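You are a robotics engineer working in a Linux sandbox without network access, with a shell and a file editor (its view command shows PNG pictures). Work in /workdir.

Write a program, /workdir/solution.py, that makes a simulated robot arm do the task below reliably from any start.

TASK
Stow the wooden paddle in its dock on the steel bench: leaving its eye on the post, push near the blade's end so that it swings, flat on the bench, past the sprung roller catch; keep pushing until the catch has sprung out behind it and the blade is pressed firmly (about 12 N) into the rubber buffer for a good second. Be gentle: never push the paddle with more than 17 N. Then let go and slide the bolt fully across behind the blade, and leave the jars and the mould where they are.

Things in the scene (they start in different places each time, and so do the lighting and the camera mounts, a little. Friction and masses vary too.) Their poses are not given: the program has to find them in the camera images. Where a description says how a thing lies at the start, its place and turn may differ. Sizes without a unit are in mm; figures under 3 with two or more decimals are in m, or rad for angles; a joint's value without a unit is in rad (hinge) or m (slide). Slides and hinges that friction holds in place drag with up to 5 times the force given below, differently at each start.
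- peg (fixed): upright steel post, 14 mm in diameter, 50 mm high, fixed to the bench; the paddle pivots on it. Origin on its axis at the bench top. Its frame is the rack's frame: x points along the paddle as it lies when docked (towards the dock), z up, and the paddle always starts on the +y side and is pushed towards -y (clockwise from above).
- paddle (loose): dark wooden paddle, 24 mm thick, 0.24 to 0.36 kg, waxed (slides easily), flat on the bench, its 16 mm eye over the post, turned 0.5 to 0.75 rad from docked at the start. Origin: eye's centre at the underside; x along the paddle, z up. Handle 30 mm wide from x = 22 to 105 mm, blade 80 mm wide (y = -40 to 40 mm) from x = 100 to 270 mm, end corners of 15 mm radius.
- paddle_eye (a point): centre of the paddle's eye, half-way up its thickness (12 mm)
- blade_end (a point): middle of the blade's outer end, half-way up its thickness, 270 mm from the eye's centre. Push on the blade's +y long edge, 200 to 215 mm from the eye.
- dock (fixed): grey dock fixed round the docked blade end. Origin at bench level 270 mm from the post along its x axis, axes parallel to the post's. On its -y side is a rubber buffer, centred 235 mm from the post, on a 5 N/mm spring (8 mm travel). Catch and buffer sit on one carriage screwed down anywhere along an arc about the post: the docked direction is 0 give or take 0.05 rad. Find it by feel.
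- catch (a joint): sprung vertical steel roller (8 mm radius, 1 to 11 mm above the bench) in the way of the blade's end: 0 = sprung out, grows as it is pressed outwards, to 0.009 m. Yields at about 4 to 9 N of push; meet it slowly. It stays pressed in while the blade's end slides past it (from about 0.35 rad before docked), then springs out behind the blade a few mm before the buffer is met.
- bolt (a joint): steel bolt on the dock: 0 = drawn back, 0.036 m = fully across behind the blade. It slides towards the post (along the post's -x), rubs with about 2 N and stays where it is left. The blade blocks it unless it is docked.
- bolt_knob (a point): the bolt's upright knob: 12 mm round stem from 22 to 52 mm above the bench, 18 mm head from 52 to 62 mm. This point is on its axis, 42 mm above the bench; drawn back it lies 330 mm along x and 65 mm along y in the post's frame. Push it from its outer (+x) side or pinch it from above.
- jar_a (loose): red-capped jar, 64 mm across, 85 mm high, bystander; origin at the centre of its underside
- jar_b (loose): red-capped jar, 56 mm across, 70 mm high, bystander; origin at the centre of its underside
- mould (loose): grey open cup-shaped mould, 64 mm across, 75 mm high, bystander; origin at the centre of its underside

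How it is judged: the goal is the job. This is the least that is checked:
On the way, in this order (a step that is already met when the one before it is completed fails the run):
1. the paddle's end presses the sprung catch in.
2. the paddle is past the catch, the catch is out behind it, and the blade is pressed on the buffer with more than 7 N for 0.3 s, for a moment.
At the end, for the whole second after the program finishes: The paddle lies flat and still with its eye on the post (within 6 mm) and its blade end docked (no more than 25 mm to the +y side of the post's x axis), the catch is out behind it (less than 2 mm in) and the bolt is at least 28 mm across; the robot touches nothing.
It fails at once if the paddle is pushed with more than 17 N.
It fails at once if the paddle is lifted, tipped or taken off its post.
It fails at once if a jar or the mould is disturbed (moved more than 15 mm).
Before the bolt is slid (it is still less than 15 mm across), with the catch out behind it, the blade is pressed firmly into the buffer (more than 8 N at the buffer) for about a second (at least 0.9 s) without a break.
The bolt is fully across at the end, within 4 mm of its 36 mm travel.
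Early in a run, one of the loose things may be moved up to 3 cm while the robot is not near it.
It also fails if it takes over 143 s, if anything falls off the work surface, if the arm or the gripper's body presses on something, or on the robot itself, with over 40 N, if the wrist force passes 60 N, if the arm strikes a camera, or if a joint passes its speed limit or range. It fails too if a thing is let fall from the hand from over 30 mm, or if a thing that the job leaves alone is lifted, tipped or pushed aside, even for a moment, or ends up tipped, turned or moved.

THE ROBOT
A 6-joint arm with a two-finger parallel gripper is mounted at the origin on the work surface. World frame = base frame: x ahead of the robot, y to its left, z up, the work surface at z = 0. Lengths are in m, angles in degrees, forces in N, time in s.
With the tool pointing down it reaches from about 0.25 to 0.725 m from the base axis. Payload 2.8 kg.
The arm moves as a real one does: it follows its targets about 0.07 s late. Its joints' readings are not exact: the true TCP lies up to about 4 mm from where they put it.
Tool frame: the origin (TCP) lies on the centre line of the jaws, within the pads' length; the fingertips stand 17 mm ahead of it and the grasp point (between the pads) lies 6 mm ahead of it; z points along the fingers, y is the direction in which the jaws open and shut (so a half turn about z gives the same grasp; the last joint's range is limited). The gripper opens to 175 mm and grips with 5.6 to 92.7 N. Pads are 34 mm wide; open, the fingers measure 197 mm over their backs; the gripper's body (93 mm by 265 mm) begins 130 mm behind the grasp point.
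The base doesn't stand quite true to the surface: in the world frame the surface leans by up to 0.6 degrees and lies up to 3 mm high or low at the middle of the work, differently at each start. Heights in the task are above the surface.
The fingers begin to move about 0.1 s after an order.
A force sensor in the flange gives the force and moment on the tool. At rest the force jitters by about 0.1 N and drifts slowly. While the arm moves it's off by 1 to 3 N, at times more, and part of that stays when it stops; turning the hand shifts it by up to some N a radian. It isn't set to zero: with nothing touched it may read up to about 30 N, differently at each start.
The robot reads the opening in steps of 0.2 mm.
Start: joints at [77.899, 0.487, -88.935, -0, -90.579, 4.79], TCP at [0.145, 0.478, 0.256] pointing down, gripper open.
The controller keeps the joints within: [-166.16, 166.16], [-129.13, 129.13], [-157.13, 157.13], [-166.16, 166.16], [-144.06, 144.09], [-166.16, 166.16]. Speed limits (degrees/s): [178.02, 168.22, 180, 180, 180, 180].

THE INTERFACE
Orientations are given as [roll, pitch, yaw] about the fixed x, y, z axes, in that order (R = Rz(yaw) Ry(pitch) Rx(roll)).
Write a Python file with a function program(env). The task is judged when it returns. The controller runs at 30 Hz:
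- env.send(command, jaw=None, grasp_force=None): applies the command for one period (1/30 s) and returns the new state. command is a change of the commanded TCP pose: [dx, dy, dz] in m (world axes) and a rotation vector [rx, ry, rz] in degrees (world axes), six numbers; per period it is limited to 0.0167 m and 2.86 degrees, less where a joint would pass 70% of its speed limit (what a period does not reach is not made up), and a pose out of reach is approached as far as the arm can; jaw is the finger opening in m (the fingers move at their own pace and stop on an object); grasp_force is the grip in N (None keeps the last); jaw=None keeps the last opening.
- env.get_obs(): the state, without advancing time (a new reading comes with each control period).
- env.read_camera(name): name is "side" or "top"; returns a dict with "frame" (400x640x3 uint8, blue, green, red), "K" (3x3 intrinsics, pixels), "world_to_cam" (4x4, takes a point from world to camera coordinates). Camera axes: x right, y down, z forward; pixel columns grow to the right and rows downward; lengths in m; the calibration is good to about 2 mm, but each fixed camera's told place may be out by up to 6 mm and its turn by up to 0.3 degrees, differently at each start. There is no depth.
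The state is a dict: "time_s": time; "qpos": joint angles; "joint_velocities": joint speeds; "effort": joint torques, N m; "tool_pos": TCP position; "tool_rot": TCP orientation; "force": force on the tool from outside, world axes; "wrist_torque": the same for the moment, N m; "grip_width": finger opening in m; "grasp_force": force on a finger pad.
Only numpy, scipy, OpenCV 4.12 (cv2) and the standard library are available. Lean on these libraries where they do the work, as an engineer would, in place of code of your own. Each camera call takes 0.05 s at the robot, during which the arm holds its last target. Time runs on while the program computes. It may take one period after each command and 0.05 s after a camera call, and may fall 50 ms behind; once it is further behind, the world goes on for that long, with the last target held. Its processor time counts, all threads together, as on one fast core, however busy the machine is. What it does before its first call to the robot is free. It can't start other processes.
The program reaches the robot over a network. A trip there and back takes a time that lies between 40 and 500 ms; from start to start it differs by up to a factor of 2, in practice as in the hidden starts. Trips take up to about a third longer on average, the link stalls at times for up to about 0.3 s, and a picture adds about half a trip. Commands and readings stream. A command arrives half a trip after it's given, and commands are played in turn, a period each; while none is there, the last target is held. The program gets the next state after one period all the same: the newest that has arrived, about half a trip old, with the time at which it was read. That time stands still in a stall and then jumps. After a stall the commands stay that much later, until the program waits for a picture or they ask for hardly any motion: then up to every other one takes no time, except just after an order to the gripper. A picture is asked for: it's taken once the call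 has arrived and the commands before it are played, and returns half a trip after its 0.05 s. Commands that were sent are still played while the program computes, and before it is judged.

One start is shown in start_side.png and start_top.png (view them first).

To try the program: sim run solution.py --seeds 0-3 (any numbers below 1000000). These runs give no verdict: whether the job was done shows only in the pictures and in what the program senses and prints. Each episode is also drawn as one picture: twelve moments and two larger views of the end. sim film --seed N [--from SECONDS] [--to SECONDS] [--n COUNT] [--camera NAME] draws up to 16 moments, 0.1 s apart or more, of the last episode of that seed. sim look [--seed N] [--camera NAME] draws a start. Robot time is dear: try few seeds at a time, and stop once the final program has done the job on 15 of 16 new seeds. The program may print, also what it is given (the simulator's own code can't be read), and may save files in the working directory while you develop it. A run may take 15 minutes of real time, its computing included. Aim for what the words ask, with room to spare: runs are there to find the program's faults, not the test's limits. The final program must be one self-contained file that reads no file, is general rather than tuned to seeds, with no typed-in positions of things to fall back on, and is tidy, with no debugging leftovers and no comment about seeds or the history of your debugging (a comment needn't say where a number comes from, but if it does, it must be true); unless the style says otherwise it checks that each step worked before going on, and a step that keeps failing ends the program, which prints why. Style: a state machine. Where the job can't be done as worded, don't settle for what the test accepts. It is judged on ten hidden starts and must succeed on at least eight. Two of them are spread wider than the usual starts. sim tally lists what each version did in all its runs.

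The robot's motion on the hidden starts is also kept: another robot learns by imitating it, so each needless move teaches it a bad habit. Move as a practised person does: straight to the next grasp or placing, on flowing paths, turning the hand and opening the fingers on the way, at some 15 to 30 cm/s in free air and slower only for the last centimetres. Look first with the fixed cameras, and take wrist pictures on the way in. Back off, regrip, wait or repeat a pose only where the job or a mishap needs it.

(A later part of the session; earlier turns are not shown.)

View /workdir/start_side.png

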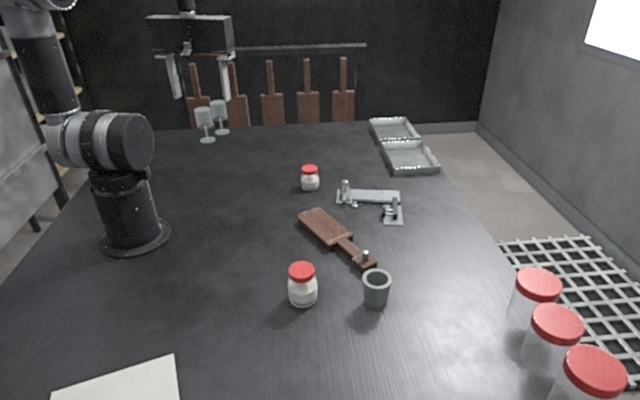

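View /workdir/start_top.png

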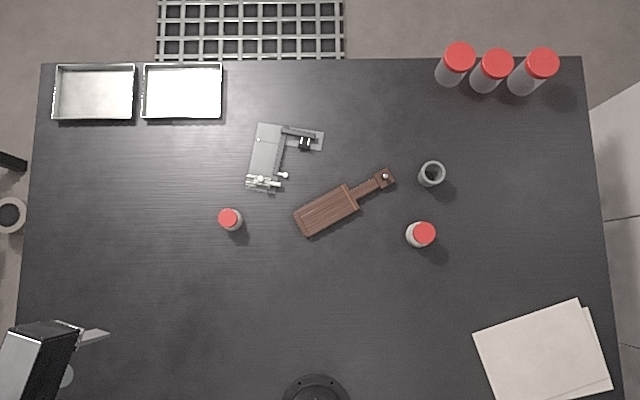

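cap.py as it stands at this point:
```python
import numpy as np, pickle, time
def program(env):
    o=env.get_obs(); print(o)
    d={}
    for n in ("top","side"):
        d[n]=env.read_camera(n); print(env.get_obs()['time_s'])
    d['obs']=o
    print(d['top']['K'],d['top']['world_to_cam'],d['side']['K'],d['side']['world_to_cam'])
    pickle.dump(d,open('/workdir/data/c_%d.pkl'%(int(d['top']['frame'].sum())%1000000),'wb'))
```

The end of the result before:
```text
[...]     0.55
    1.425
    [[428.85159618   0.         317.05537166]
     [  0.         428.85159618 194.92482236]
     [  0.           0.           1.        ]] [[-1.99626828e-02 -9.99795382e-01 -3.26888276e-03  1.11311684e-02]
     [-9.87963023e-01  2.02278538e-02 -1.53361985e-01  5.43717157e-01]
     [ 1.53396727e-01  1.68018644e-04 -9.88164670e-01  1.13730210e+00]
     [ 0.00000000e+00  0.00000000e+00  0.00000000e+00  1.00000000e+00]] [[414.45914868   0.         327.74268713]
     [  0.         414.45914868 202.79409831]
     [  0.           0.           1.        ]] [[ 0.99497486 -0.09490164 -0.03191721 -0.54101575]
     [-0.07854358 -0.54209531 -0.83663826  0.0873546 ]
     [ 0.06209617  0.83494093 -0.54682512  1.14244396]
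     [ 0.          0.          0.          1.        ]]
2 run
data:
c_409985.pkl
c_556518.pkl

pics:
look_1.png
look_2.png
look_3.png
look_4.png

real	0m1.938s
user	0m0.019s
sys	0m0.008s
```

```bash
cd /workdir; cat > cap.py <<'E'
import numpy as np, pickle, os
def program(env):
    d={}
    for n in ("top","side"):
        d[n]=env.read_camera(n)
    pickle.dump(d,open('/workdir/data/c_%d.pkl'%(int(d['top']['frame'].sum())%1000000),'wb'))
    print(int(d['top']['frame'].sum())%1000000, env.get_obs()['time_s'])
E
rm data/*; sim run cap.py --seeds 0-15 > cap.log; python3 - <<'E'
import re,os
t=open('cap.log').read()
for s,i,tt in re.findall(r'seed (\d+):.*?printed:\s+(\d+) ([\d.]+)',t,re.S):
    os.rename(f'data/c_{i}.pkl',f'data/s{s}.pkl'); print(s,tt)
import pickle,cv2,numpy as np
for n in('top','side'):
    ims=[pickle.load(open(f'data/s{s}.pkl','rb'))[n]['frame'] for s in range(16)]
    ims=[i[60:330,140:520] if n=='top' else i[120:390,180:560] for i in ims]
    cv2.imwrite(f'pics/all_{n}.png',np.vstack([np.hstack(ims[i*4:i*4+4]) for i in range(4)]))
E
```

View /workdir/pics/all_top.png

View /workdir/pics/all_side.png

```text
0 1.175
1 1.425
2 1.225
3 1.2833
4 1.275
5 1.5333
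6 0.95
7 1.65
8 1.5
9 1.4417
10 1.5
11 1.3333
12 1.0083
13 1.4083
14 1.3083
15 1.3833
```

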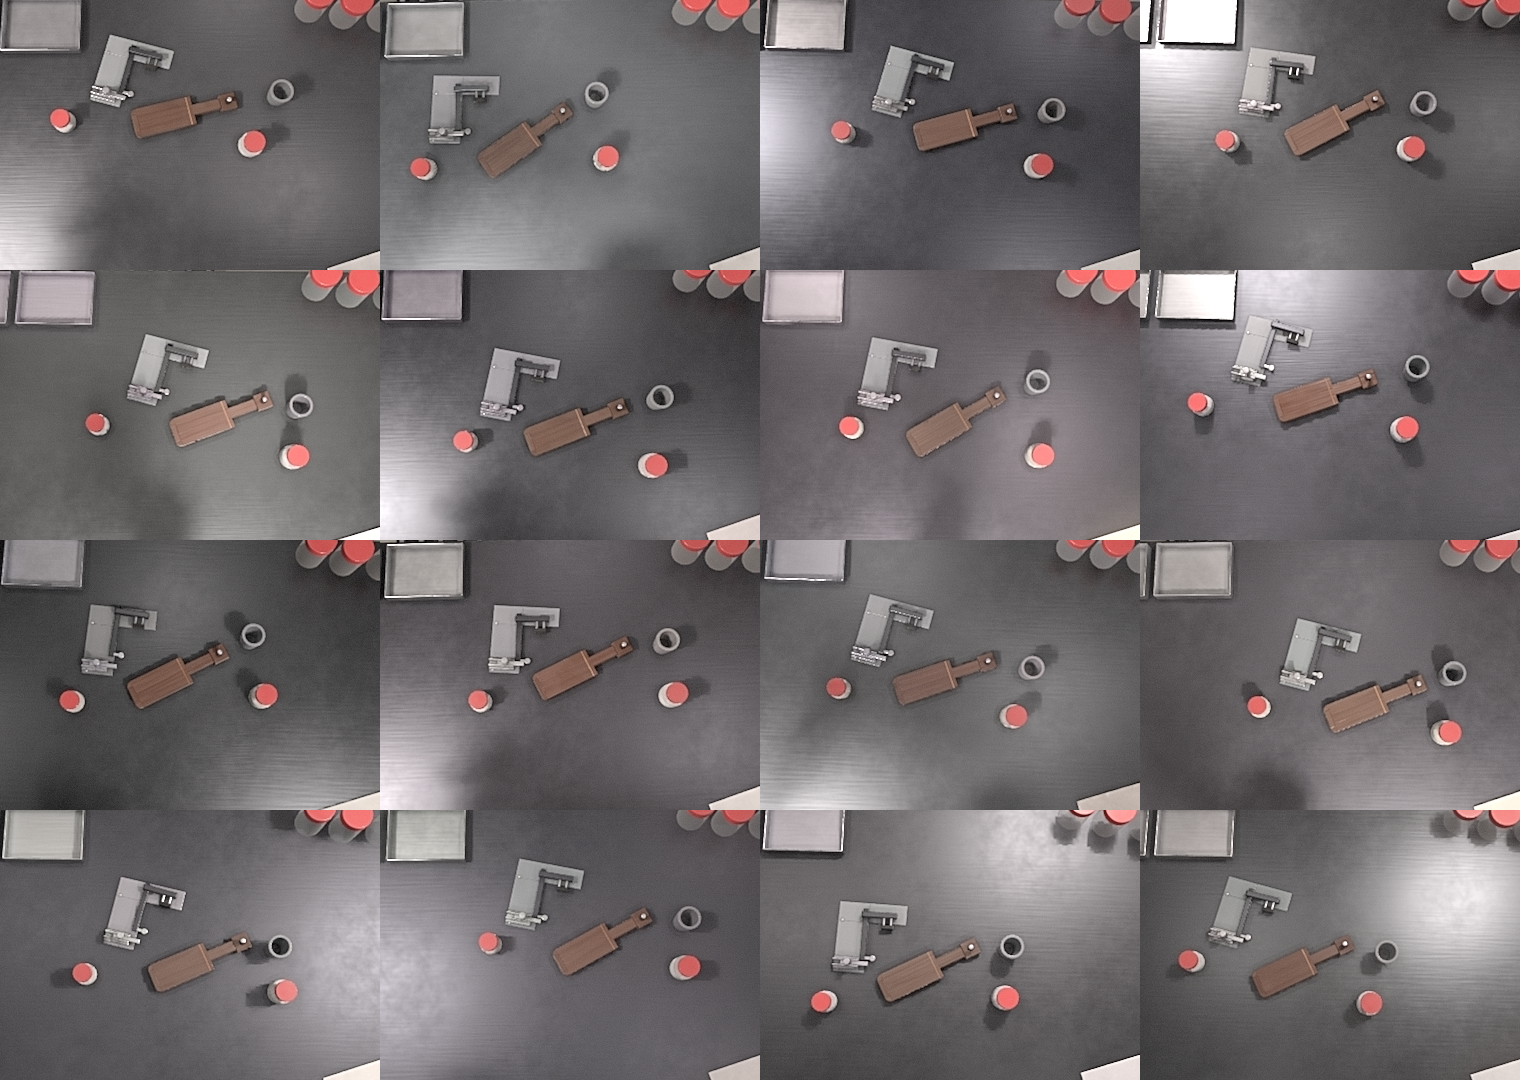

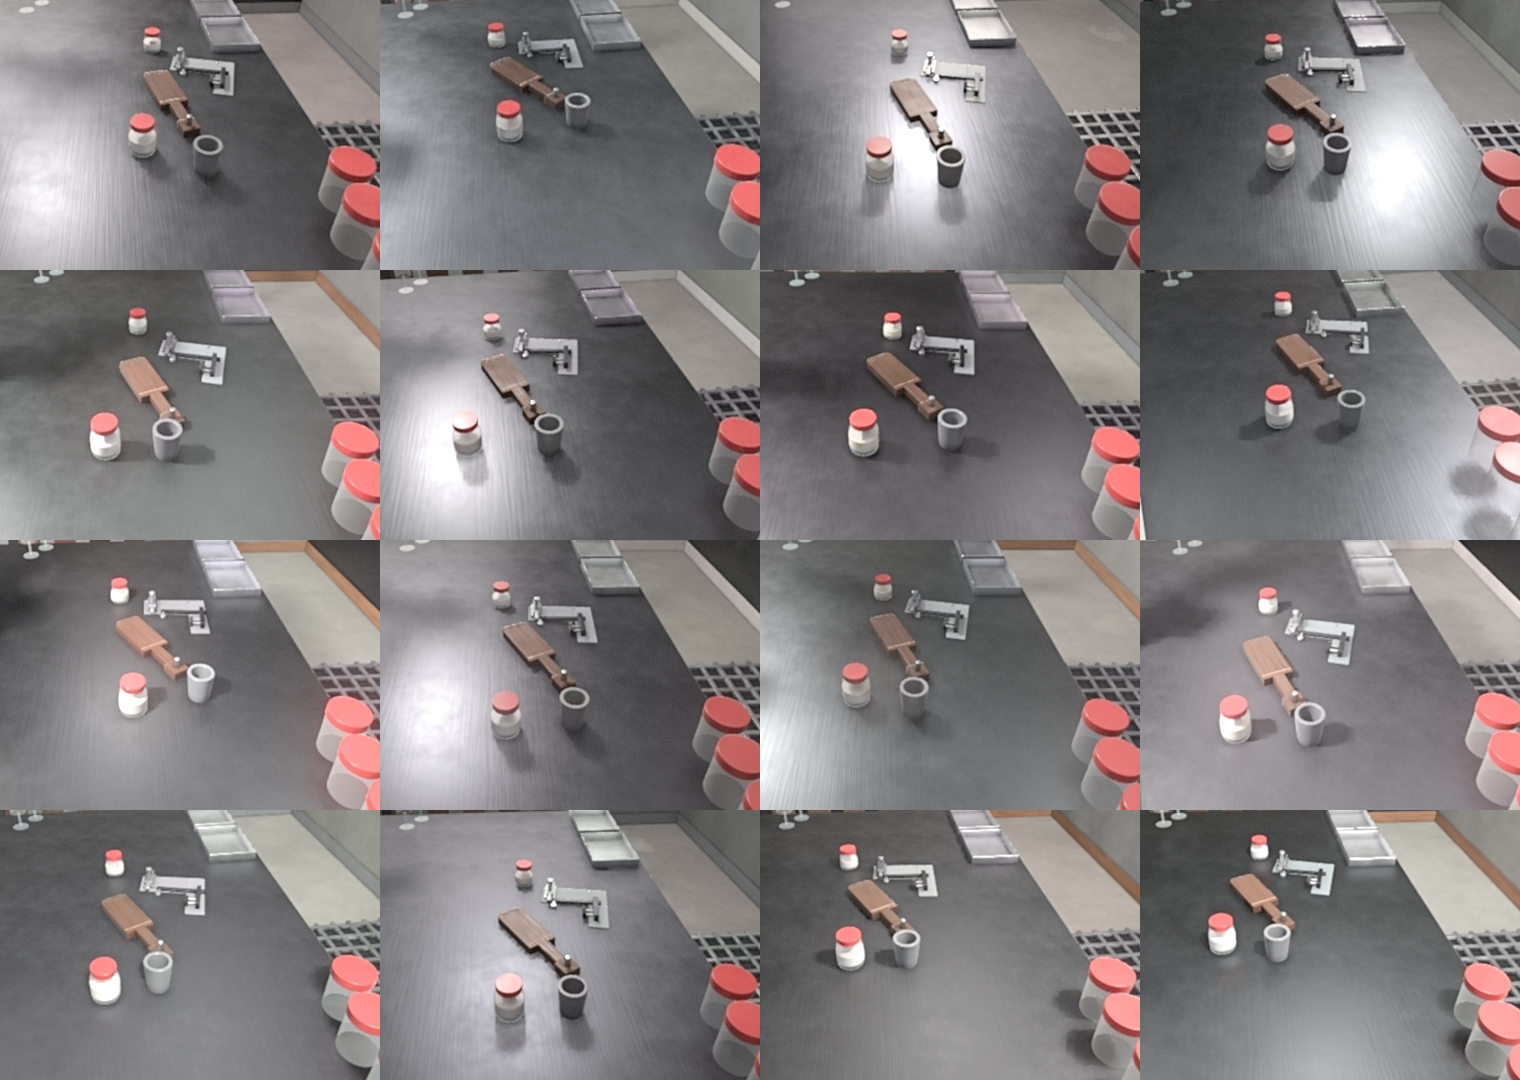

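```bash
cd /workdir; cat > ut.py <<'E'
import pickle,cv2,numpy as np
def load(s): return pickle.load(open(f'data/s{s}.pkl','rb'))
def proj(c,P):
    q=P@c['world_to_cam'][:3,:3].T+c['world_to_cam'][:3,3]; q=q@c['K'].T; return q[...,:2]/q[...,2:]
def rect(c,x0,x1,y0,y1,z,res,pose=(0,0,0)):
    X,Y=np.meshgrid(np.arange(x0,x1,res),np.arange(y1,y0,-res))
    cs,sn=np.cos(pose[2]),np.sin(pose[2])
    uv=proj(c,np.stack([pose[0]+cs*X-sn*Y,pose[1]+sn*X+cs*Y,X*0+z],-1)).astype(np.float32)
    return cv2.remap(c['frame'],uv[...,0],uv[...,1],cv2.INTER_CUBIC)
E
python3 - <<'E'
from ut import *
a=load(3);b=load(11)
i1=cv2.resize(a['top']['frame'][95:230,225:400],None,fx=5,fy=5,interpolation=cv2.INTER_CUBIC)
i2=cv2.resize(b['top']['frame'][125:260,265:440],None,fx=5,fy=5,interpolation=cv2.INTER_CUBIC)
i3=cv2.resize(a['side']['frame'][140:275,270:445],None,fx=5,fy=5,interpolation=cv2.INTER_CUBIC)
i4=cv2.resize(b['side']['frame'][175:310,260:435],None,fx=5,fy=5,interpolation=cv2.INTER_CUBIC)
cv2.imwrite('pics/z.png',np.vstack([np.hstack([i1,i2]),np.hstack([i3,i4])]))
E
```

View /workdir/pics/z.png

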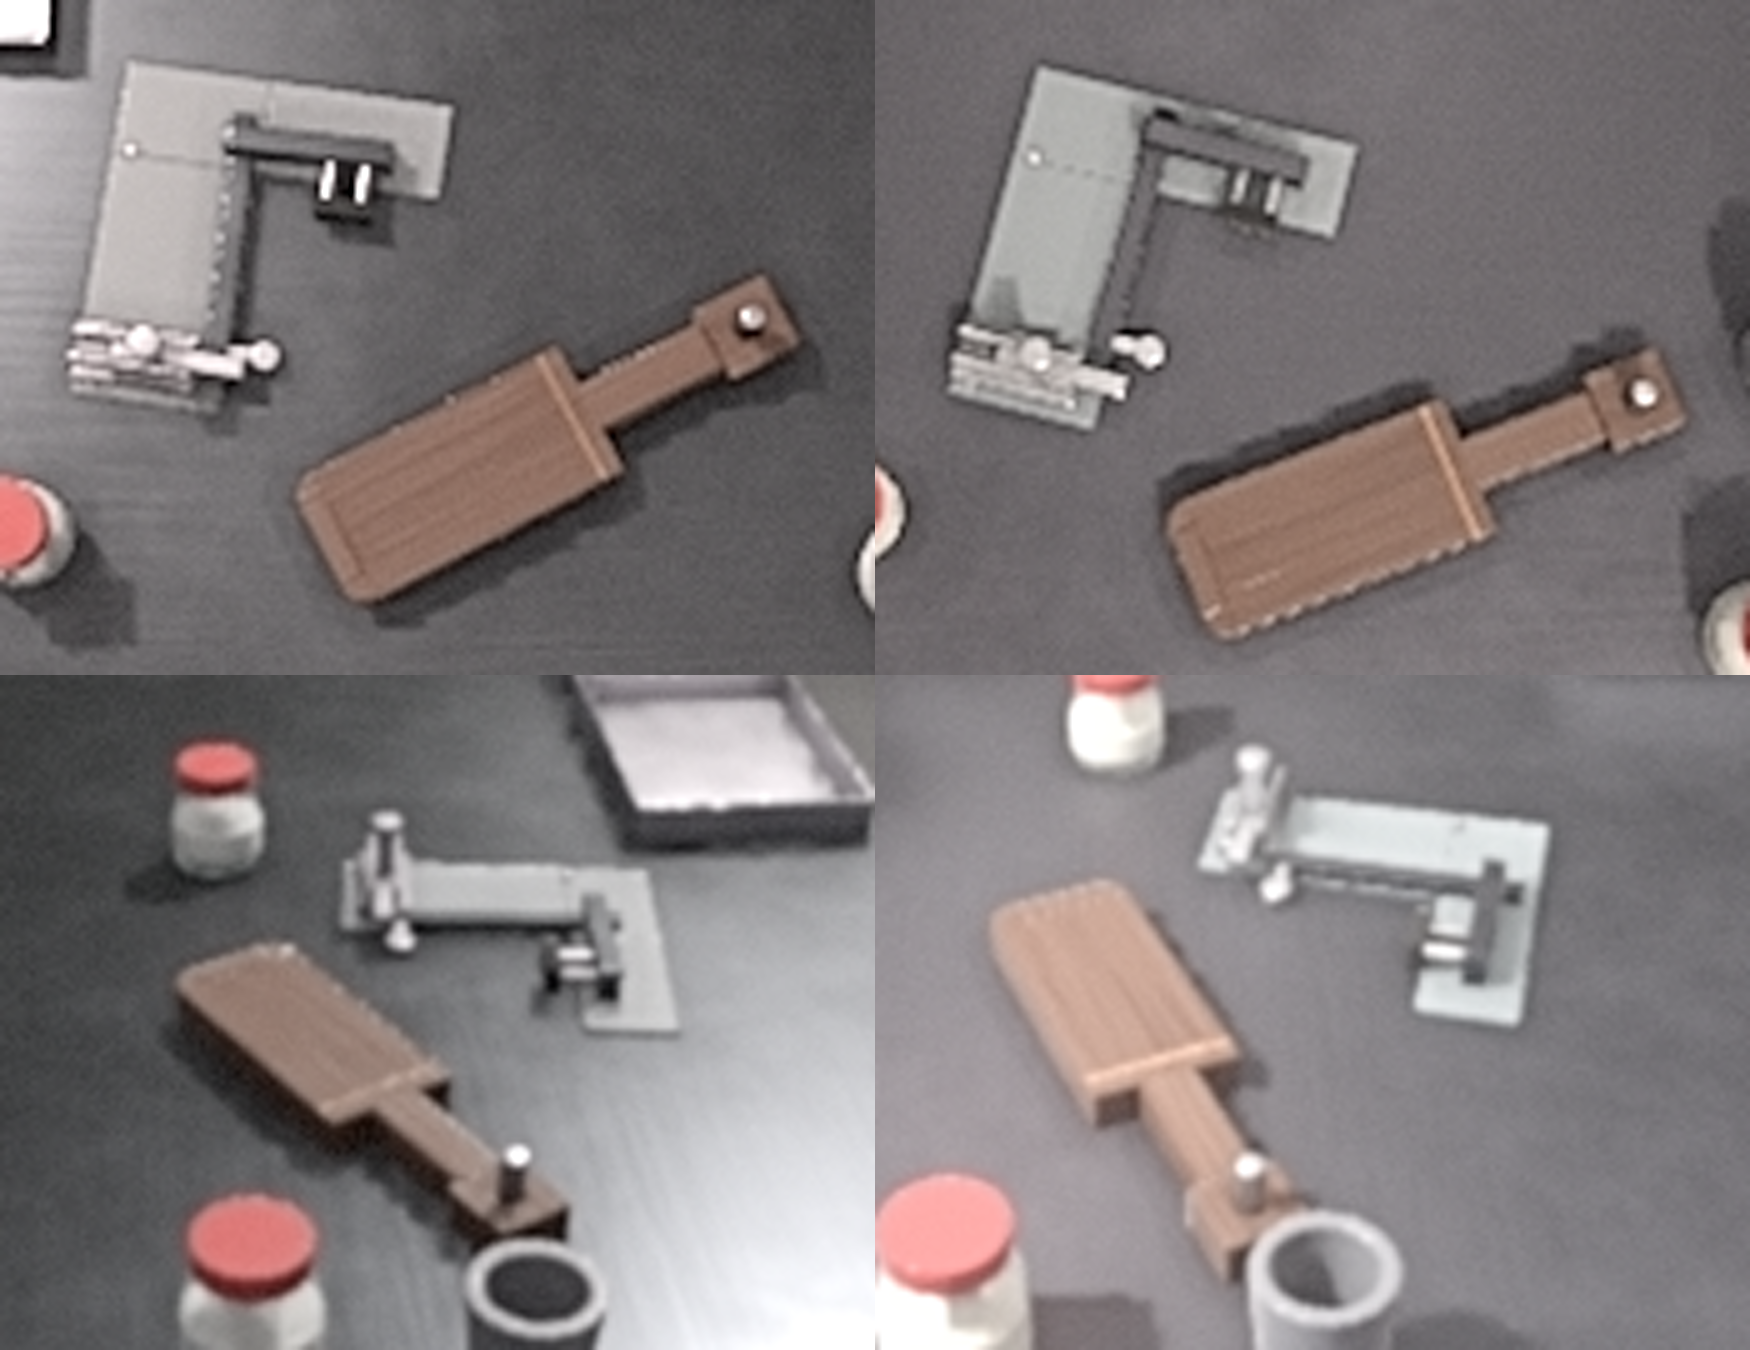

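```bash
cd /workdir; cat > v0.py <<'E'
from ut import *
def backproj(c,uv,z):
    T=np.linalg.inv(c['world_to_cam']); d=np.c_[uv,np.ones(len(uv))]@np.linalg.inv(c['K']).T@T[:3,:3].T
    return T[:3,3]+d*((z-T[2,3])/d[:,2])[:,None]
def rough(c):
    f=cv2.GaussianBlur(c['frame'],(0,0),0.8).astype(np.float32)+1
    b,g,r=cv2.split(f)
    m=((r-b)/(r+g+b)>0.075)&((r-g)<3.5*(g-b))&(r>g)
    m=cv2.morphologyEx(m.astype(np.uint8),cv2.MORPH_OPEN,np.ones((3,3)))
    n,l,st,_=cv2.connectedComponentsWithStats(m)
    k=1+np.argmax(st[1:,4]); v,u=np.nonzero(l==k)
    P=backproj(c,np.c_[u,v],0.022)[:,:2]; mu=P.mean(0)
    a=np.linalg.svd(P-mu,full_matrices=False)[2][0]
    s=(P-mu)@a
    if (s**3).mean()>0: a=-a;s=-s
    return np.r_[mu+a*(s.max()-0.270),np.arctan2(a[1],a[0])],s.max()-s.min(),st[k,4]
if __name__=='__main__':
    A=[];B=[]
    for s in range(16):
        d=load(s); p,L,n=rough(d['top']); print(s,p,L,n, np.linalg.inv(d['top']['world_to_cam'])[:3,3].round(3))
        A.append(rect(d['top'],-.05,.3,-.06,.06,.024,.00025,p).astype(float))
    im=np.mean(A,0).astype(np.uint8)
    for x in np.arange(-.05,.3,.01): cv2.line(im,(int(round((x+.05)/.00025)),0),(int(round((x+.05)/.00025)),20 if abs(round(x*100))%5 else 50),(0,255,0))
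    cv2.imwrite('pics/z.png',im)
E
python3 v0.py
```

View /workdir/pics/z.png

```text
0 [ 0.64274396 -0.15414597  1.79444802] 0.2980404186796304 2512 [ 0.371 -0.018  1.187]
1 [ 0.61241009 -0.01893282  2.15964714] 0.28843564937843125 2076 [ 0.363 -0.     1.207]
2 [ 0.62082138 -0.21394299  1.85532383] 0.28839269177398574 2101 [0.362 0.008 1.21 ]
3 [ 0.63106799 -0.14631355  2.07818472] 0.2956229749305075 2364 [ 0.365 -0.004  1.208]
4 [ 0.5677665  -0.23309557  1.93043942] 0.29427452812659727 2322 [ 0.361 -0.012  1.213]
5 [ 0.52761904 -0.1796156   1.92105741] 0.29669068983386837 2466 [3.630e-01 1.000e-03 1.196e+00]
6 [ 0.57888915 -0.17869726  2.10095228] 0.28974164765484844 2134 [ 0.399 -0.017  1.203]
7 [ 0.62331915 -0.13350604  1.92101948] 0.28412918170496115 2062 [ 0.344 -0.02   1.19 ]
8 [ 0.61096872 -0.13157222  2.06350886] 0.29733296621901395 2540 [0.389 0.009 1.202]
9 [ 0.63642192 -0.19515167  2.00892512] 0.29068683905138604 2182 [0.371 0.003 1.211]
10 [ 0.57120014 -0.15918795  1.93653013] 0.26335482145278155 1526 [ 0.398 -0.015  1.219]
11 [ 0.51603232 -0.26876217  1.93291326] 0.2938759116454475 2346 [ 0.355 -0.005  1.213]
12 [ 0.55691686 -0.18769442  1.97443034] 0.2912864757738556 2166 [0.365 0.012 1.199]
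13 [ 0.62133375 -0.24211143  2.06945409] 0.285239806839749 2020 [ 0.394 -0.007  1.214]
14 [ 0.51732401 -0.09863713  2.03609145] 0.29031382409894235 2233 [0.379 0.003 1.203]
15 [ 0.5344213  -0.06253067  2.01946066] 0.29213066207695504 2263 [ 0.358 -0.006  1.208]
```

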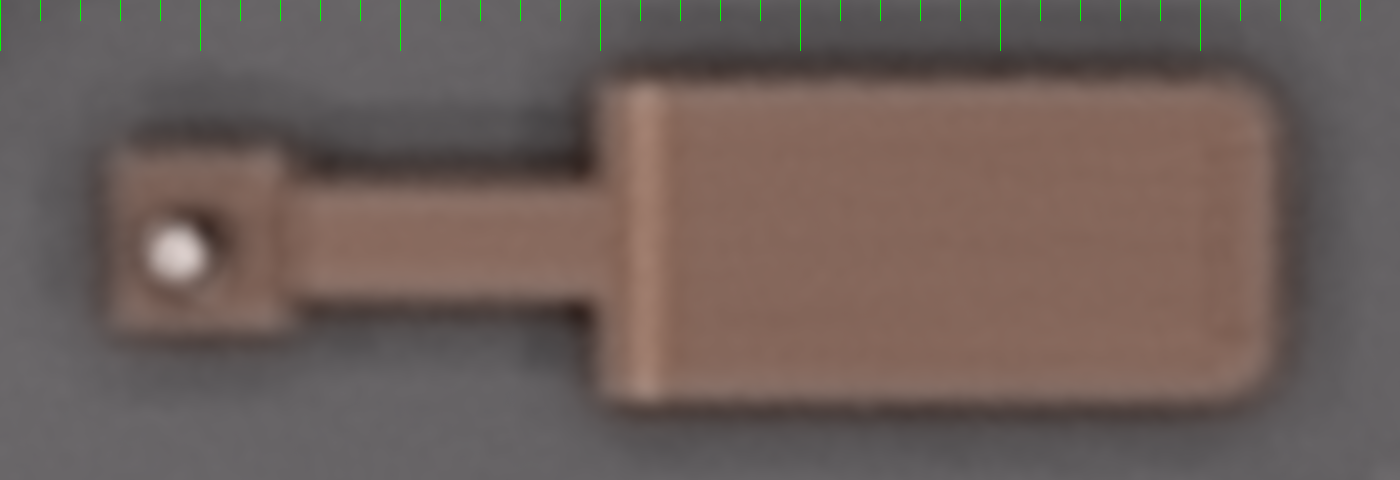

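```bash
cd /workdir; cat > v1.py <<'E'
from v0 import *
from scipy.optimize import minimize
def g(c,p,z=0.003,res=.001): 
    return cv2.cvtColor(rect(c,.17,.39,-.15,.12,z,res,p),cv2.COLOR_BGR2GRAY).astype(np.float32)
def hp(a): 
    a=np.log(a+10); a=cv2.GaussianBlur(a,(0,0),1.5)-cv2.GaussianBlur(a,(0,0),8); return (a-a.mean())/a.std()
D=[load(s) for s in range(16)]
P=[rough(d['top'])[0] for d in D]
# reference: angle that makes the edges axis aligned
c=D[3]['top']
def al(a):
    i=g(c,[*P[3][:2],a]); return (np.diff(i,axis=1).sum(0)**2).sum()
A=np.arange(P[3][2]-.8,P[3][2]-.45,.002); a=A[np.argmax([al(a) for a in A])]; print(a)
ref=hp(g(c,[*P[3][:2],a])); Q=[]
for it in range(2):
  Q=[]
  for d,p in zip(D,P):
    f=lambda q:-(hp(g(d['top'],q))*ref).mean()
    A=np.arange(p[2]-.8,p[2]-.45,.01); a=A[np.argmin([f([*p[:2],a]) for a in A])]
    q0=np.r_[p[:2],a]
    r=minimize(f,q0,method='Nelder-Mead',options=dict(initial_simplex=q0+np.vstack([np.zeros(3),np.diag([.003,.003,.01])]),xatol=1e-4,fatol=1e-4)); Q.append(r.x)
    if it: print(r.x.round(4),(r.x-p).round(4),r.fun)
  ref=np.mean([hp(g(d['top'],q)) for d,q in zip(D,Q)],0)
np.save('data/Q.npy',Q)
out=[]
for cam,z in (('top',.003),('top',.062)):
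  im=np.mean([rect(d[cam],.17,.39,-.15,.12,z,.00025,q) for d,q in zip(D,Q)],0).astype(np.uint8)
  for x in np.arange(.17,.39,.01):
    u=int(round((x-.17)/.00025)); cv2.line(im,(u,0),(u,20),(0,255,0)); 
    if round(x*100)%2==0: cv2.putText(im,'%d'%round(x*1000),(u-15,35),0,.45,(0,255,0))
  for y in np.arange(-.15,.12,.01):
    u=int(round((.12-y)/.00025)); cv2.line(im,(0,u),(20,u),(0,255,0));cv2.putText(im,'%d'%round(y*1000),(22,u+4),0,.45,(0,255,0))
  cv2.circle(im,(int(.16/.00025),int(.055/.00025)),36,(0,0,255))
  out.append(im)
cv2.imwrite('pics/z.png',np.hstack(out))
E
python3 v1.py
```

View /workdir/pics/z.png

```text
1.4381847207655098
[ 0.6451 -0.1557  1.2938] [ 0.0023 -0.0015 -0.5006] -0.4292718768119812
[ 0.6082 -0.0158  1.5246] [-0.0042  0.0031 -0.635 ] -0.5044069886207581
[ 0.6211 -0.2121  1.3135] [ 3.000e-04  1.900e-03 -5.418e-01] -0.4044454097747803
[ 0.6311 -0.1463  1.4384] [ 1.000e-04 -0.000e+00 -6.398e-01] -0.5066982507705688
[ 0.5641 -0.2365  1.3082] [-0.0037 -0.0034 -0.6223] -0.3811575770378113
[ 0.529  -0.1821  1.3632] [ 0.0014 -0.0025 -0.5579] -0.4992143213748932
[ 0.5784 -0.1785  1.3909] [-5.000e-04  2.000e-04 -7.101e-01] -0.5436907410621643
[ 0.6245 -0.126   1.2653] [ 0.0012  0.0075 -0.6558] -0.28957444429397583
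[ 0.6149 -0.1365  1.422 ] [ 0.004  -0.0049 -0.6415] -0.32788074016571045
[ 0.6349 -0.1956  1.4862] [-1.500e-03 -4.000e-04 -5.228e-01] -0.5717862248420715
[ 0.5658 -0.1572  1.3278] [-0.0054  0.002  -0.6087] -0.36083871126174927
[ 0.5138 -0.2721  1.3043] [-0.0023 -0.0033 -0.6286] -0.37699902057647705
[ 0.5587 -0.1907  1.2645] [ 0.0018 -0.003  -0.7099] -0.30920588970184326
[ 0.621  -0.2403  1.3591] [-3.000e-04  1.800e-03 -7.104e-01] -0.5536805391311646
[ 0.5204 -0.102   1.511 ] [ 0.0031 -0.0033 -0.5251] -0.47443148493766785
[ 0.5356 -0.0632  1.303 ] [ 1.200e-03 -6.000e-04 -7.164e-01] -0.5242874622344971
```

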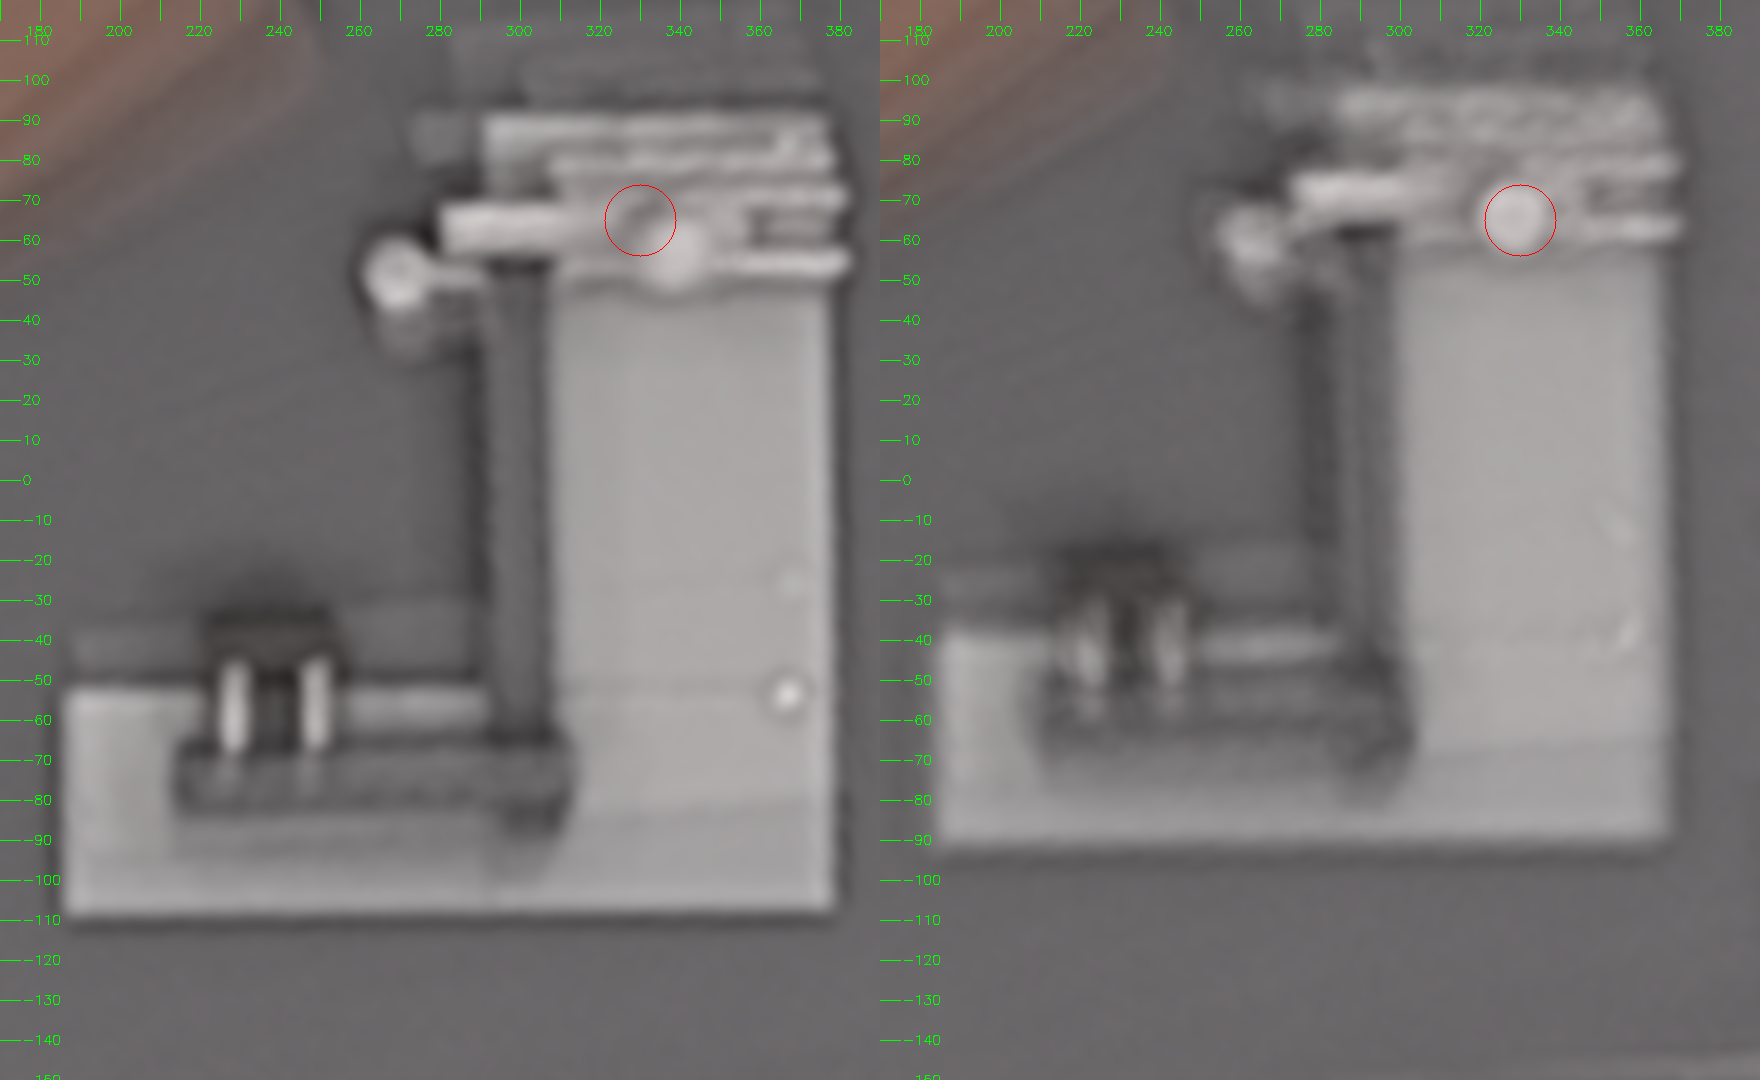

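```bash
cd /workdir; cat > t1.py <<'E'
import numpy as np, pickle
def program(env):
    log=[];pics=[]
    def mv(d,yaw,T,jaw=0.0):
        n=int(T*30); t=np.linspace(0,1,n+1); s=np.diff(10*t**3-15*t**4+6*t**5)
        for k in s:
            o=env.send([*(np.array(d)*k),0,0,yaw*k],jaw=jaw); log.append(o)
    def wait(T): mv([0,0,0],0,T)
    def pic(): pics.append({n:env.read_camera(n) for n in('top','side')}); pics[-1]['obs']=env.send([0]*6)
    wait(.5)
    mv([.30,-.45,-.15],-25,3); wait(1);pic()
    mv([0,-.5,0],0,3); wait(1);pic()
    mv([0,0,0],45,1); wait(1);pic()
    mv([0,0,0],-90,2); wait(1);pic()
    mv([.02,0,0],0,2); wait(1)
    mv([.005,0,0],0,2); wait(1)
    mv([-.005,0,0],0,2); wait(1)
    pickle.dump((log,pics),open('/workdir/data/t1.pkl','wb'))
E
sim run t1.py --seeds 3; python3 - <<'E'
from ut import *
log,pics=pickle.load(open('data/t1.pkl','rb'))
for o in log[::6]: print('%.2f'%o['time_s'],o['tool_pos'].round(4),o['tool_rot'].round(1),(o['force']-log[0]['force']).round(2),round(o['grip_width'],4))
cv2.imwrite('pics/z.png',np.vstack([np.hstack([p['top']['frame'],p['side']['frame']]) for p in pics]))
E
```

View /workdir/pics/z.png

```text
seed 3: ran (30.62 s)
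  peaks (forces smoothed over 0.04 s; joint_speed as a share of its limit): {'wrist_N': 1.83, 'joint_speed': 0.46}
seed 3 drawn, picture: /workdir/pics/film_19_3.png
1 run
0.00 [0.1452 0.4784 0.2552] [-180.     0.    73.1] [0. 0. 0.] 0.1749
0.00 [0.1452 0.4784 0.2552] [-180.     0.    73.1] [0. 0. 0.] 0.1749
0.19 [0.1452 0.4784 0.2553] [-180.     0.    73.1] [ 0.48  0.03 -0.04] 0.1749
0.38 [0.1452 0.4784 0.2553] [-180.     0.    73.1] [-0.05 -0.1  -0.04] 0.1731
0.60 [0.1452 0.4784 0.2553] [-180.     0.    73.1] [-0.17  0.21 -0.17] 0.1226
0.81 [0.1452 0.4784 0.2553] [-180.     0.    73.1] [-0.22 -0.12 -0.36] 0.0699
1.01 [0.1452 0.4784 0.2553] [-180.     0.    73.1] [-0.    0.06 -0.19] 0.0194
1.21 [0.1475 0.4744 0.2543] [-1.8e+02  1.0e-01  7.3e+01] [-0.93 -0.09 -0.25] 0.0005
1.36 [0.1537 0.4652 0.2511] [-180.     0.    72.4] [ 0.36 -1.73  0.04] 0.0005
1.57 [0.1645 0.4495 0.2456] [-180.     0.    71.5] [-1.38 -0.08  0.36] 0.0005
1.79 [0.1868 0.4157 0.2346] [-180.     0.    69.7] [ 0.68 -1.04  0.36] 0.0005
1.95 [0.2083 0.3835 0.2239] [-180.     0.    67.9] [ 0.57 -2.4   0.01] 0.0005
2.11 [0.2334 0.3457 0.2115] [-180.    -0.    65.8] [-2.2   1.12  0.79] 0.0005
2.41 [0.2875 0.2647 0.1847] [ 1.80e+02 -1.00e-01  6.13e+01] [-0.54 -1.23  2.82] 0.0005
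2.60 [0.3234 0.2111 0.1673] [ 1.80e+02 -1.00e-01  5.83e+01] [ 0.48 -0.22 -2.25] 0.0005
2.81 [0.3606 0.156  0.1504] [179.9  -0.3  55.1] [ 0.69 -0.7  -0.92] 0.0005
2.99 [0.387  0.1123 0.1339] [180.   -0.   52.7] [-0.24 -0.96 -1.14] 0.0005
3.21 [0.4136 0.0723 0.1205] [180.   -0.   50.5] [-0.07 -2.04 -0.65] 0.0005
3.39 [0.4293 0.0486 0.1125] [-180.     0.    49.2] [-0.58 -2.35 -0.93] 0.0005
3.56 [0.4391 0.036  0.1083] [180.   -0.   48.5] [-0.25 -0.48 -0.02] 0.0005
3.82 [0.4448 0.0289 0.1056] [-180.    -0.    48.1] [ 0.81 -0.53 -0.08] 0.0005
4.01 [0.4452 0.0287 0.1057] [180.   -0.   48.1] [ 0.06 -0.51 -0.18] 0.0005
4.20 [0.4453 0.0287 0.1057] [180.   -0.   48.1] [ 0.36 -0.45 -0.2 ] 0.0005
5.96 [0.4453 0.0285 0.1055] [-180.    -0.    48.1] [-0.36 -0.45 -0.18] 0.0005
6.23 [0.4452 0.0284 0.1055] [-180.    -0.    48.1] [-0.35 -0.5  -0.25] 0.0005
6.40 [0.4453 0.0284 0.1055] [-180.    -0.    48.1] [-0.07 -0.39 -0.19] 0.0005
6.66 [0.4453 0.0272 0.1055] [-180.    -0.    48.1] [-0.14  0.97 -0.25] 0.0005
6.83 [0.4455 0.0239 0.1055] [-180.   -0.   48.] [-0.41 -0.6  -0.23] 0.0005
7.05 [0.4459 0.0154 0.1055] [-180.    -0.    48.2] [ 0.97  0.22 -0.14] 0.0005
7.24 [ 0.4459 -0.0066  0.1054] [-180.     0.    48.1] [ 1.27  0.14 -1.24] 0.0005
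7.41 [ 0.4446 -0.0348  0.1054] [-180.     0.    48.1] [ 0.23  0.3  -1.73] 0.0005
7.61 [ 0.4444 -0.0792  0.1058] [180.   -0.   48.1] [-0.67  0.31  0.18] 0.0005
7.80 [ 0.4443 -0.131   0.1059] [180.   -0.   48.1] [-0.88 -3.29  0.44] 0.0005
7.97 [ 0.4443 -0.1835  0.106 ] [179.9  -0.   48.1] [-0.96  0.43 -0.58] 0.0005
8.26 [ 0.4458 -0.2725  0.1061] [ 1.797e+02 -1.000e-01  4.800e+01] [-2.17  0.83  0.1 ] 0.0005
8.45 [ 0.4455 -0.329   0.106 ] [ 1.797e+02 -1.000e-01  4.800e+01] [ 0.58 -1.22 -0.04] 0.0005
8.62 [ 0.4453 -0.3728  0.1059] [179.7  -0.   48. ] [-0.17 -0.94 -0.18] 0.0005
8.82 [ 0.4451 -0.4175  0.1057] [179.7  -0.   48. ] [-1.12 -0.75 -1.03] 0.0005
9.06 [ 0.445  -0.4517  0.1056] [179.7  -0.   48. ] [ 0.71 -0.1  -0.88] 0.0005
9.24 [ 0.445  -0.4656  0.1056] [179.9  -0.   48. ] [-0.16 -0.97 -0.28] 0.0005
9.44 [ 0.4454 -0.471   0.1055] [180.   -0.   48.1] [-0.03 -0.75 -0.56] 0.0005
9.65 [ 0.4454 -0.4714  0.1057] [180.   -0.   48.1] [ 0.2  -0.67 -0.78] 0.0005
9.86 [ 0.4455 -0.4714  0.1058] [180.   -0.   48.1] [-0.26 -0.49 -0.48] 0.0005
11.62 [ 0.4452 -0.4716  0.1055] [180.   -0.   48.1] [-0.05 -0.77 -0.07] 0.0005
11.70 [ 0.4453 -0.4716  0.1055] [180.   -0.   48.1] [ 0.15 -0.73 -0.33] 0.0005
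11.89 [ 0.4453 -0.4716  0.1055] [180.   -0.   48.1] [ 0.04 -0.32 -0.63] 0.0005
12.18 [ 0.4452 -0.4716  0.1055] [180.   -0.   48.4] [-0.3  -0.71 -0.18] 0.0005
12.43 [ 0.4452 -0.4717  0.1055] [-180.     0.    56.9] [ 0.42 -0.56 -1.07] 0.0005
12.64 [ 0.4452 -0.4717  0.1055] [-180.     0.    73.6] [ 0.78 -1.04 -0.03] 0.0005
12.83 [ 0.4452 -0.4717  0.1055] [-180.    0.   87.] [-0.67 -0.46 -0.7 ] 0.0005
12.92 [ 0.4452 -0.4717  0.1055] [-180.     0.    89.4] [ 1.05  0.68 -0.73] 0.0005
13.24 [ 0.4452 -0.4717  0.1055] [-180.     0.    93.1] [-0.71  0.32 -0.58] 0.0005
13.39 [ 0.4452 -0.4717  0.1055] [-180.     0.    93.1] [-0.65  0.3  -1.01] 0.0005
15.21 [ 0.4452 -0.4717  0.1055] [-180.     0.    93.1] [-0.68  0.46 -0.61] 0.0005
15.33 [ 0.4452 -0.4717  0.1055] [-180.     0.    93.1] [-0.4   0.31 -0.71] 0.0005
15.54 [ 0.4452 -0.4717  0.1055] [-180.     0.    93.1] [-0.41  0.16 -0.52] 0.0005
15.78 [ 0.4451 -0.4717  0.1055] [-180.     0.    92.8] [-0.1   0.24 -0.56] 0.0005
15.97 [ 0.4452 -0.4717  0.1055] [-180.    0.   90.] [-0.09 -0.69 -0.55] 0.0005
16.17 [ 0.4452 -0.4717  0.1055] [-180.     0.    82.3] [-0.22  0.05 -0.63] 0.0005
16.38 [ 0.4452 -0.4717  0.1055] [-180.     0.    68.7] [-0.24 -0.36  0.01] 0.0005
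16.57 [ 0.4452 -0.4717  0.1055] [-180.     0.    55.1] [ 0.38 -0.39  0.17] 0.0005
16.79 [ 0.4452 -0.4717  0.1055] [180.    0.   38.2] [ 0.6   0.18 -0.72] 0.0005
17.00 [ 0.4452 -0.4717  0.1055] [180.    0.   23.5] [ 0.51 -1.15 -0.28] 0.0005
17.17 [ 0.4452 -0.4717  0.1055] [180.    0.   13.7] [ 0.91 -0.51 -1.91] 0.0005
17.36 [ 0.4452 -0.4717  0.1055] [180.    0.    6.5] [ 0.1  -1.81 -0.29] 0.0005
17.48 [ 0.4452 -0.4717  0.1055] [180.    0.    4.2] [ 0.39 -1.63 -0.77] 0.0005
17.78 [ 0.4452 -0.4717  0.1055] [180.    0.    3.1] [ 0.45 -1.39 -0.46] 0.0005
17.94 [ 0.4452 -0.4717  0.1055] [180.    0.    3.1] [ 0.51 -1.38 -0.5 ] 0.0005
19.96 [ 0.4452 -0.4717  0.1055] [180.    0.    3.1] [ 0.58 -1.77 -0.38] 0.0005
20.14 [ 0.4452 -0.4717  0.1055] [180.    0.    3.1] [ 0.43 -1.28 -0.66] 0.0005
20.30 [ 0.4452 -0.4717  0.1055] [180.    0.    3.1] [ 0.49 -1.25 -0.22] 0.0005
20.54 [ 0.4452 -0.4717  0.1055] [180.    0.    3.1] [ 0.8  -1.09 -0.39] 0.0005
20.76 [ 0.4455 -0.472   0.1055] [180.    0.    3.1] [ 0.18 -1.65 -0.48] 0.0005
20.98 [ 0.4471 -0.4723  0.1055] [180.   0.   3.] [ 0.38 -1.17 -0.59] 0.0005
21.12 [ 0.4497 -0.472   0.1055] [180.    0.    3.1] [ 0.18 -1.26 -0.44] 0.0005
21.30 [ 0.4529 -0.4717  0.1055] [180.    0.    3.1] [-0.07 -1.86 -0.26] 0.0005
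21.54 [ 0.4575 -0.4716  0.1055] [180.    0.    3.1] [-0.68 -1.6  -0.69] 0.0005
21.75 [ 0.461  -0.4716  0.1055] [180.    0.    3.1] [-0.18 -1.3   0.04] 0.0005
21.93 [ 0.4632 -0.4716  0.1055] [180.    0.    3.1] [-0.01 -1.3  -0.17] 0.0005
22.09 [ 0.4645 -0.4716  0.1055] [180.    0.    3.1] [ 0.06 -1.69 -0.85] 0.0005
22.29 [ 0.4652 -0.4716  0.1055] [180.    0.    3.1] [-0.3  -1.86  0.01] 0.0005
22.53 [ 0.4653 -0.4715  0.1055] [-180.    -0.     3.1] [ 0.36 -1.77 -0.63] 0.0005
22.76 [ 0.4653 -0.4715  0.1055] [-180.    -0.     3.1] [ 0.3  -1.43 -0.16] 0.0005
22.93 [ 0.4653 -0.4715  0.1055] [-180.    -0.     3.1] [ 0.33 -1.69 -0.42] 0.0005
23.15 [ 0.4653 -0.4715  0.1055] [-180.    -0.     3.1] [ 0.15 -1.51 -0.48] 0.0005
23.27 [ 0.4653 -0.4715  0.1055] [-180.    -0.     3.1] [ 0.14 -1.48 -0.42] 0.0005
23.42 [ 0.4653 -0.4715  0.1055] [-180.    -0.     3.1] [ 0.1  -1.59 -0.22] 0.0005
23.75 [ 0.4656 -0.4717  0.1056] [180.   -0.    3.1] [ 0.07 -1.3  -0.26] 0.0005
23.97 [ 0.4661 -0.4715  0.1055] [-180.     0.     3.1] [ 0.2  -1.38  0.01] 0.0005
24.14 [ 0.4668 -0.4715  0.1055] [-180.    -0.     3.1] [ 0.12 -1.39 -0.43] 0.0005
24.36 [ 0.4677 -0.4715  0.1055] [-180.    -0.     3.1] [-0.25 -1.48 -0.56] 0.0005
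24.57 [ 0.4685 -0.4715  0.1055] [-180.    -0.     3.1] [-0.03 -1.3  -0.23] 0.0005
24.76 [ 0.4689 -0.4716  0.1056] [-180.    -0.     3.1] [-0.26 -1.95 -0.15] 0.0005
24.97 [ 0.4697 -0.4715  0.1055] [-180.    -0.     3.1] [ 0.07 -1.22 -0.57] 0.0005
25.16 [ 0.4702 -0.4715  0.1055] [-180.    -0.     3.1] [-0.08 -1.3  -0.68] 0.0005
25.29 [ 0.4703 -0.4715  0.1055] [-180.    -0.     3.1] [ 0.38 -0.91 -0.33] 0.0005
25.52 [ 0.4703 -0.4715  0.1055] [-180.    -0.     3.1] [ 0.17 -1.33 -0.4 ] 0.0005
25.71 [ 0.4703 -0.4715  0.1055] [-180.    -0.     3.1] [-0.13 -1.41 -0.46] 0.0005
25.91 [ 0.4703 -0.4715  0.1055] [-180.    -0.     3.1] [ 0.17 -1.35 -0.27] 0.0005
26.10 [ 0.4703 -0.4715  0.1055] [-180.    -0.     3.1] [ 0.14 -1.15 -0.61] 0.0005
26.29 [ 0.4703 -0.4715  0.1055] [-180.    -0.     3.1] [-0.21 -1.13 -0.37] 0.0005
26.50 [ 0.4703 -0.4715  0.1055] [-180.    -0.     3.1] [ 0.03 -1.16 -0.21] 0.0005
26.77 [ 0.4703 -0.4715  0.1055] [-180.    -0.     3.1] [-0.07 -1.25 -0.3 ] 0.0005
26.92 [ 0.4703 -0.4715  0.1055] [-180.    -0.     3.1] [ 0.06 -1.38 -0.44] 0.0005
27.10 [ 0.4699 -0.4711  0.1049] [-179.9    0.     3.1] [ 0.1  -1.29 -0.73] 0.0005
27.27 [ 0.469  -0.4703  0.1048] [-1.799e+02  1.000e-01  3.200e+00] [-0.41 -1.59 -0.46] 0.0005
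27.48 [ 0.4677 -0.4703  0.1055] [-1.799e+02  1.000e-01  3.200e+00] [ 0.25 -1.77 -0.71] 0.0005
27.74 [ 0.4664 -0.4713  0.1055] [-180.     0.     3.1] [ 0.61 -1.89 -1.03] 0.0005
27.92 [ 0.4658 -0.4714  0.1055] [-180.     0.     3.1] [ 0.44 -2.   -0.75] 0.0005
28.16 [ 0.4653 -0.4715  0.1055] [-180.    -0.     3.1] [ 0.24 -2.2  -0.61] 0.0005
28.29 [ 0.4653 -0.4715  0.1055] [-180.    -0.     3.1] [ 0.43 -2.04 -0.33] 0.0005
28.49 [ 0.4653 -0.4715  0.1055] [-180.    -0.     3.1] [ 0.35 -2.07 -0.75] 0.0005
28.71 [ 0.4653 -0.4715  0.1055] [-180.    -0.     3.1] [ 0.11 -1.87 -0.5 ] 0.0005
```

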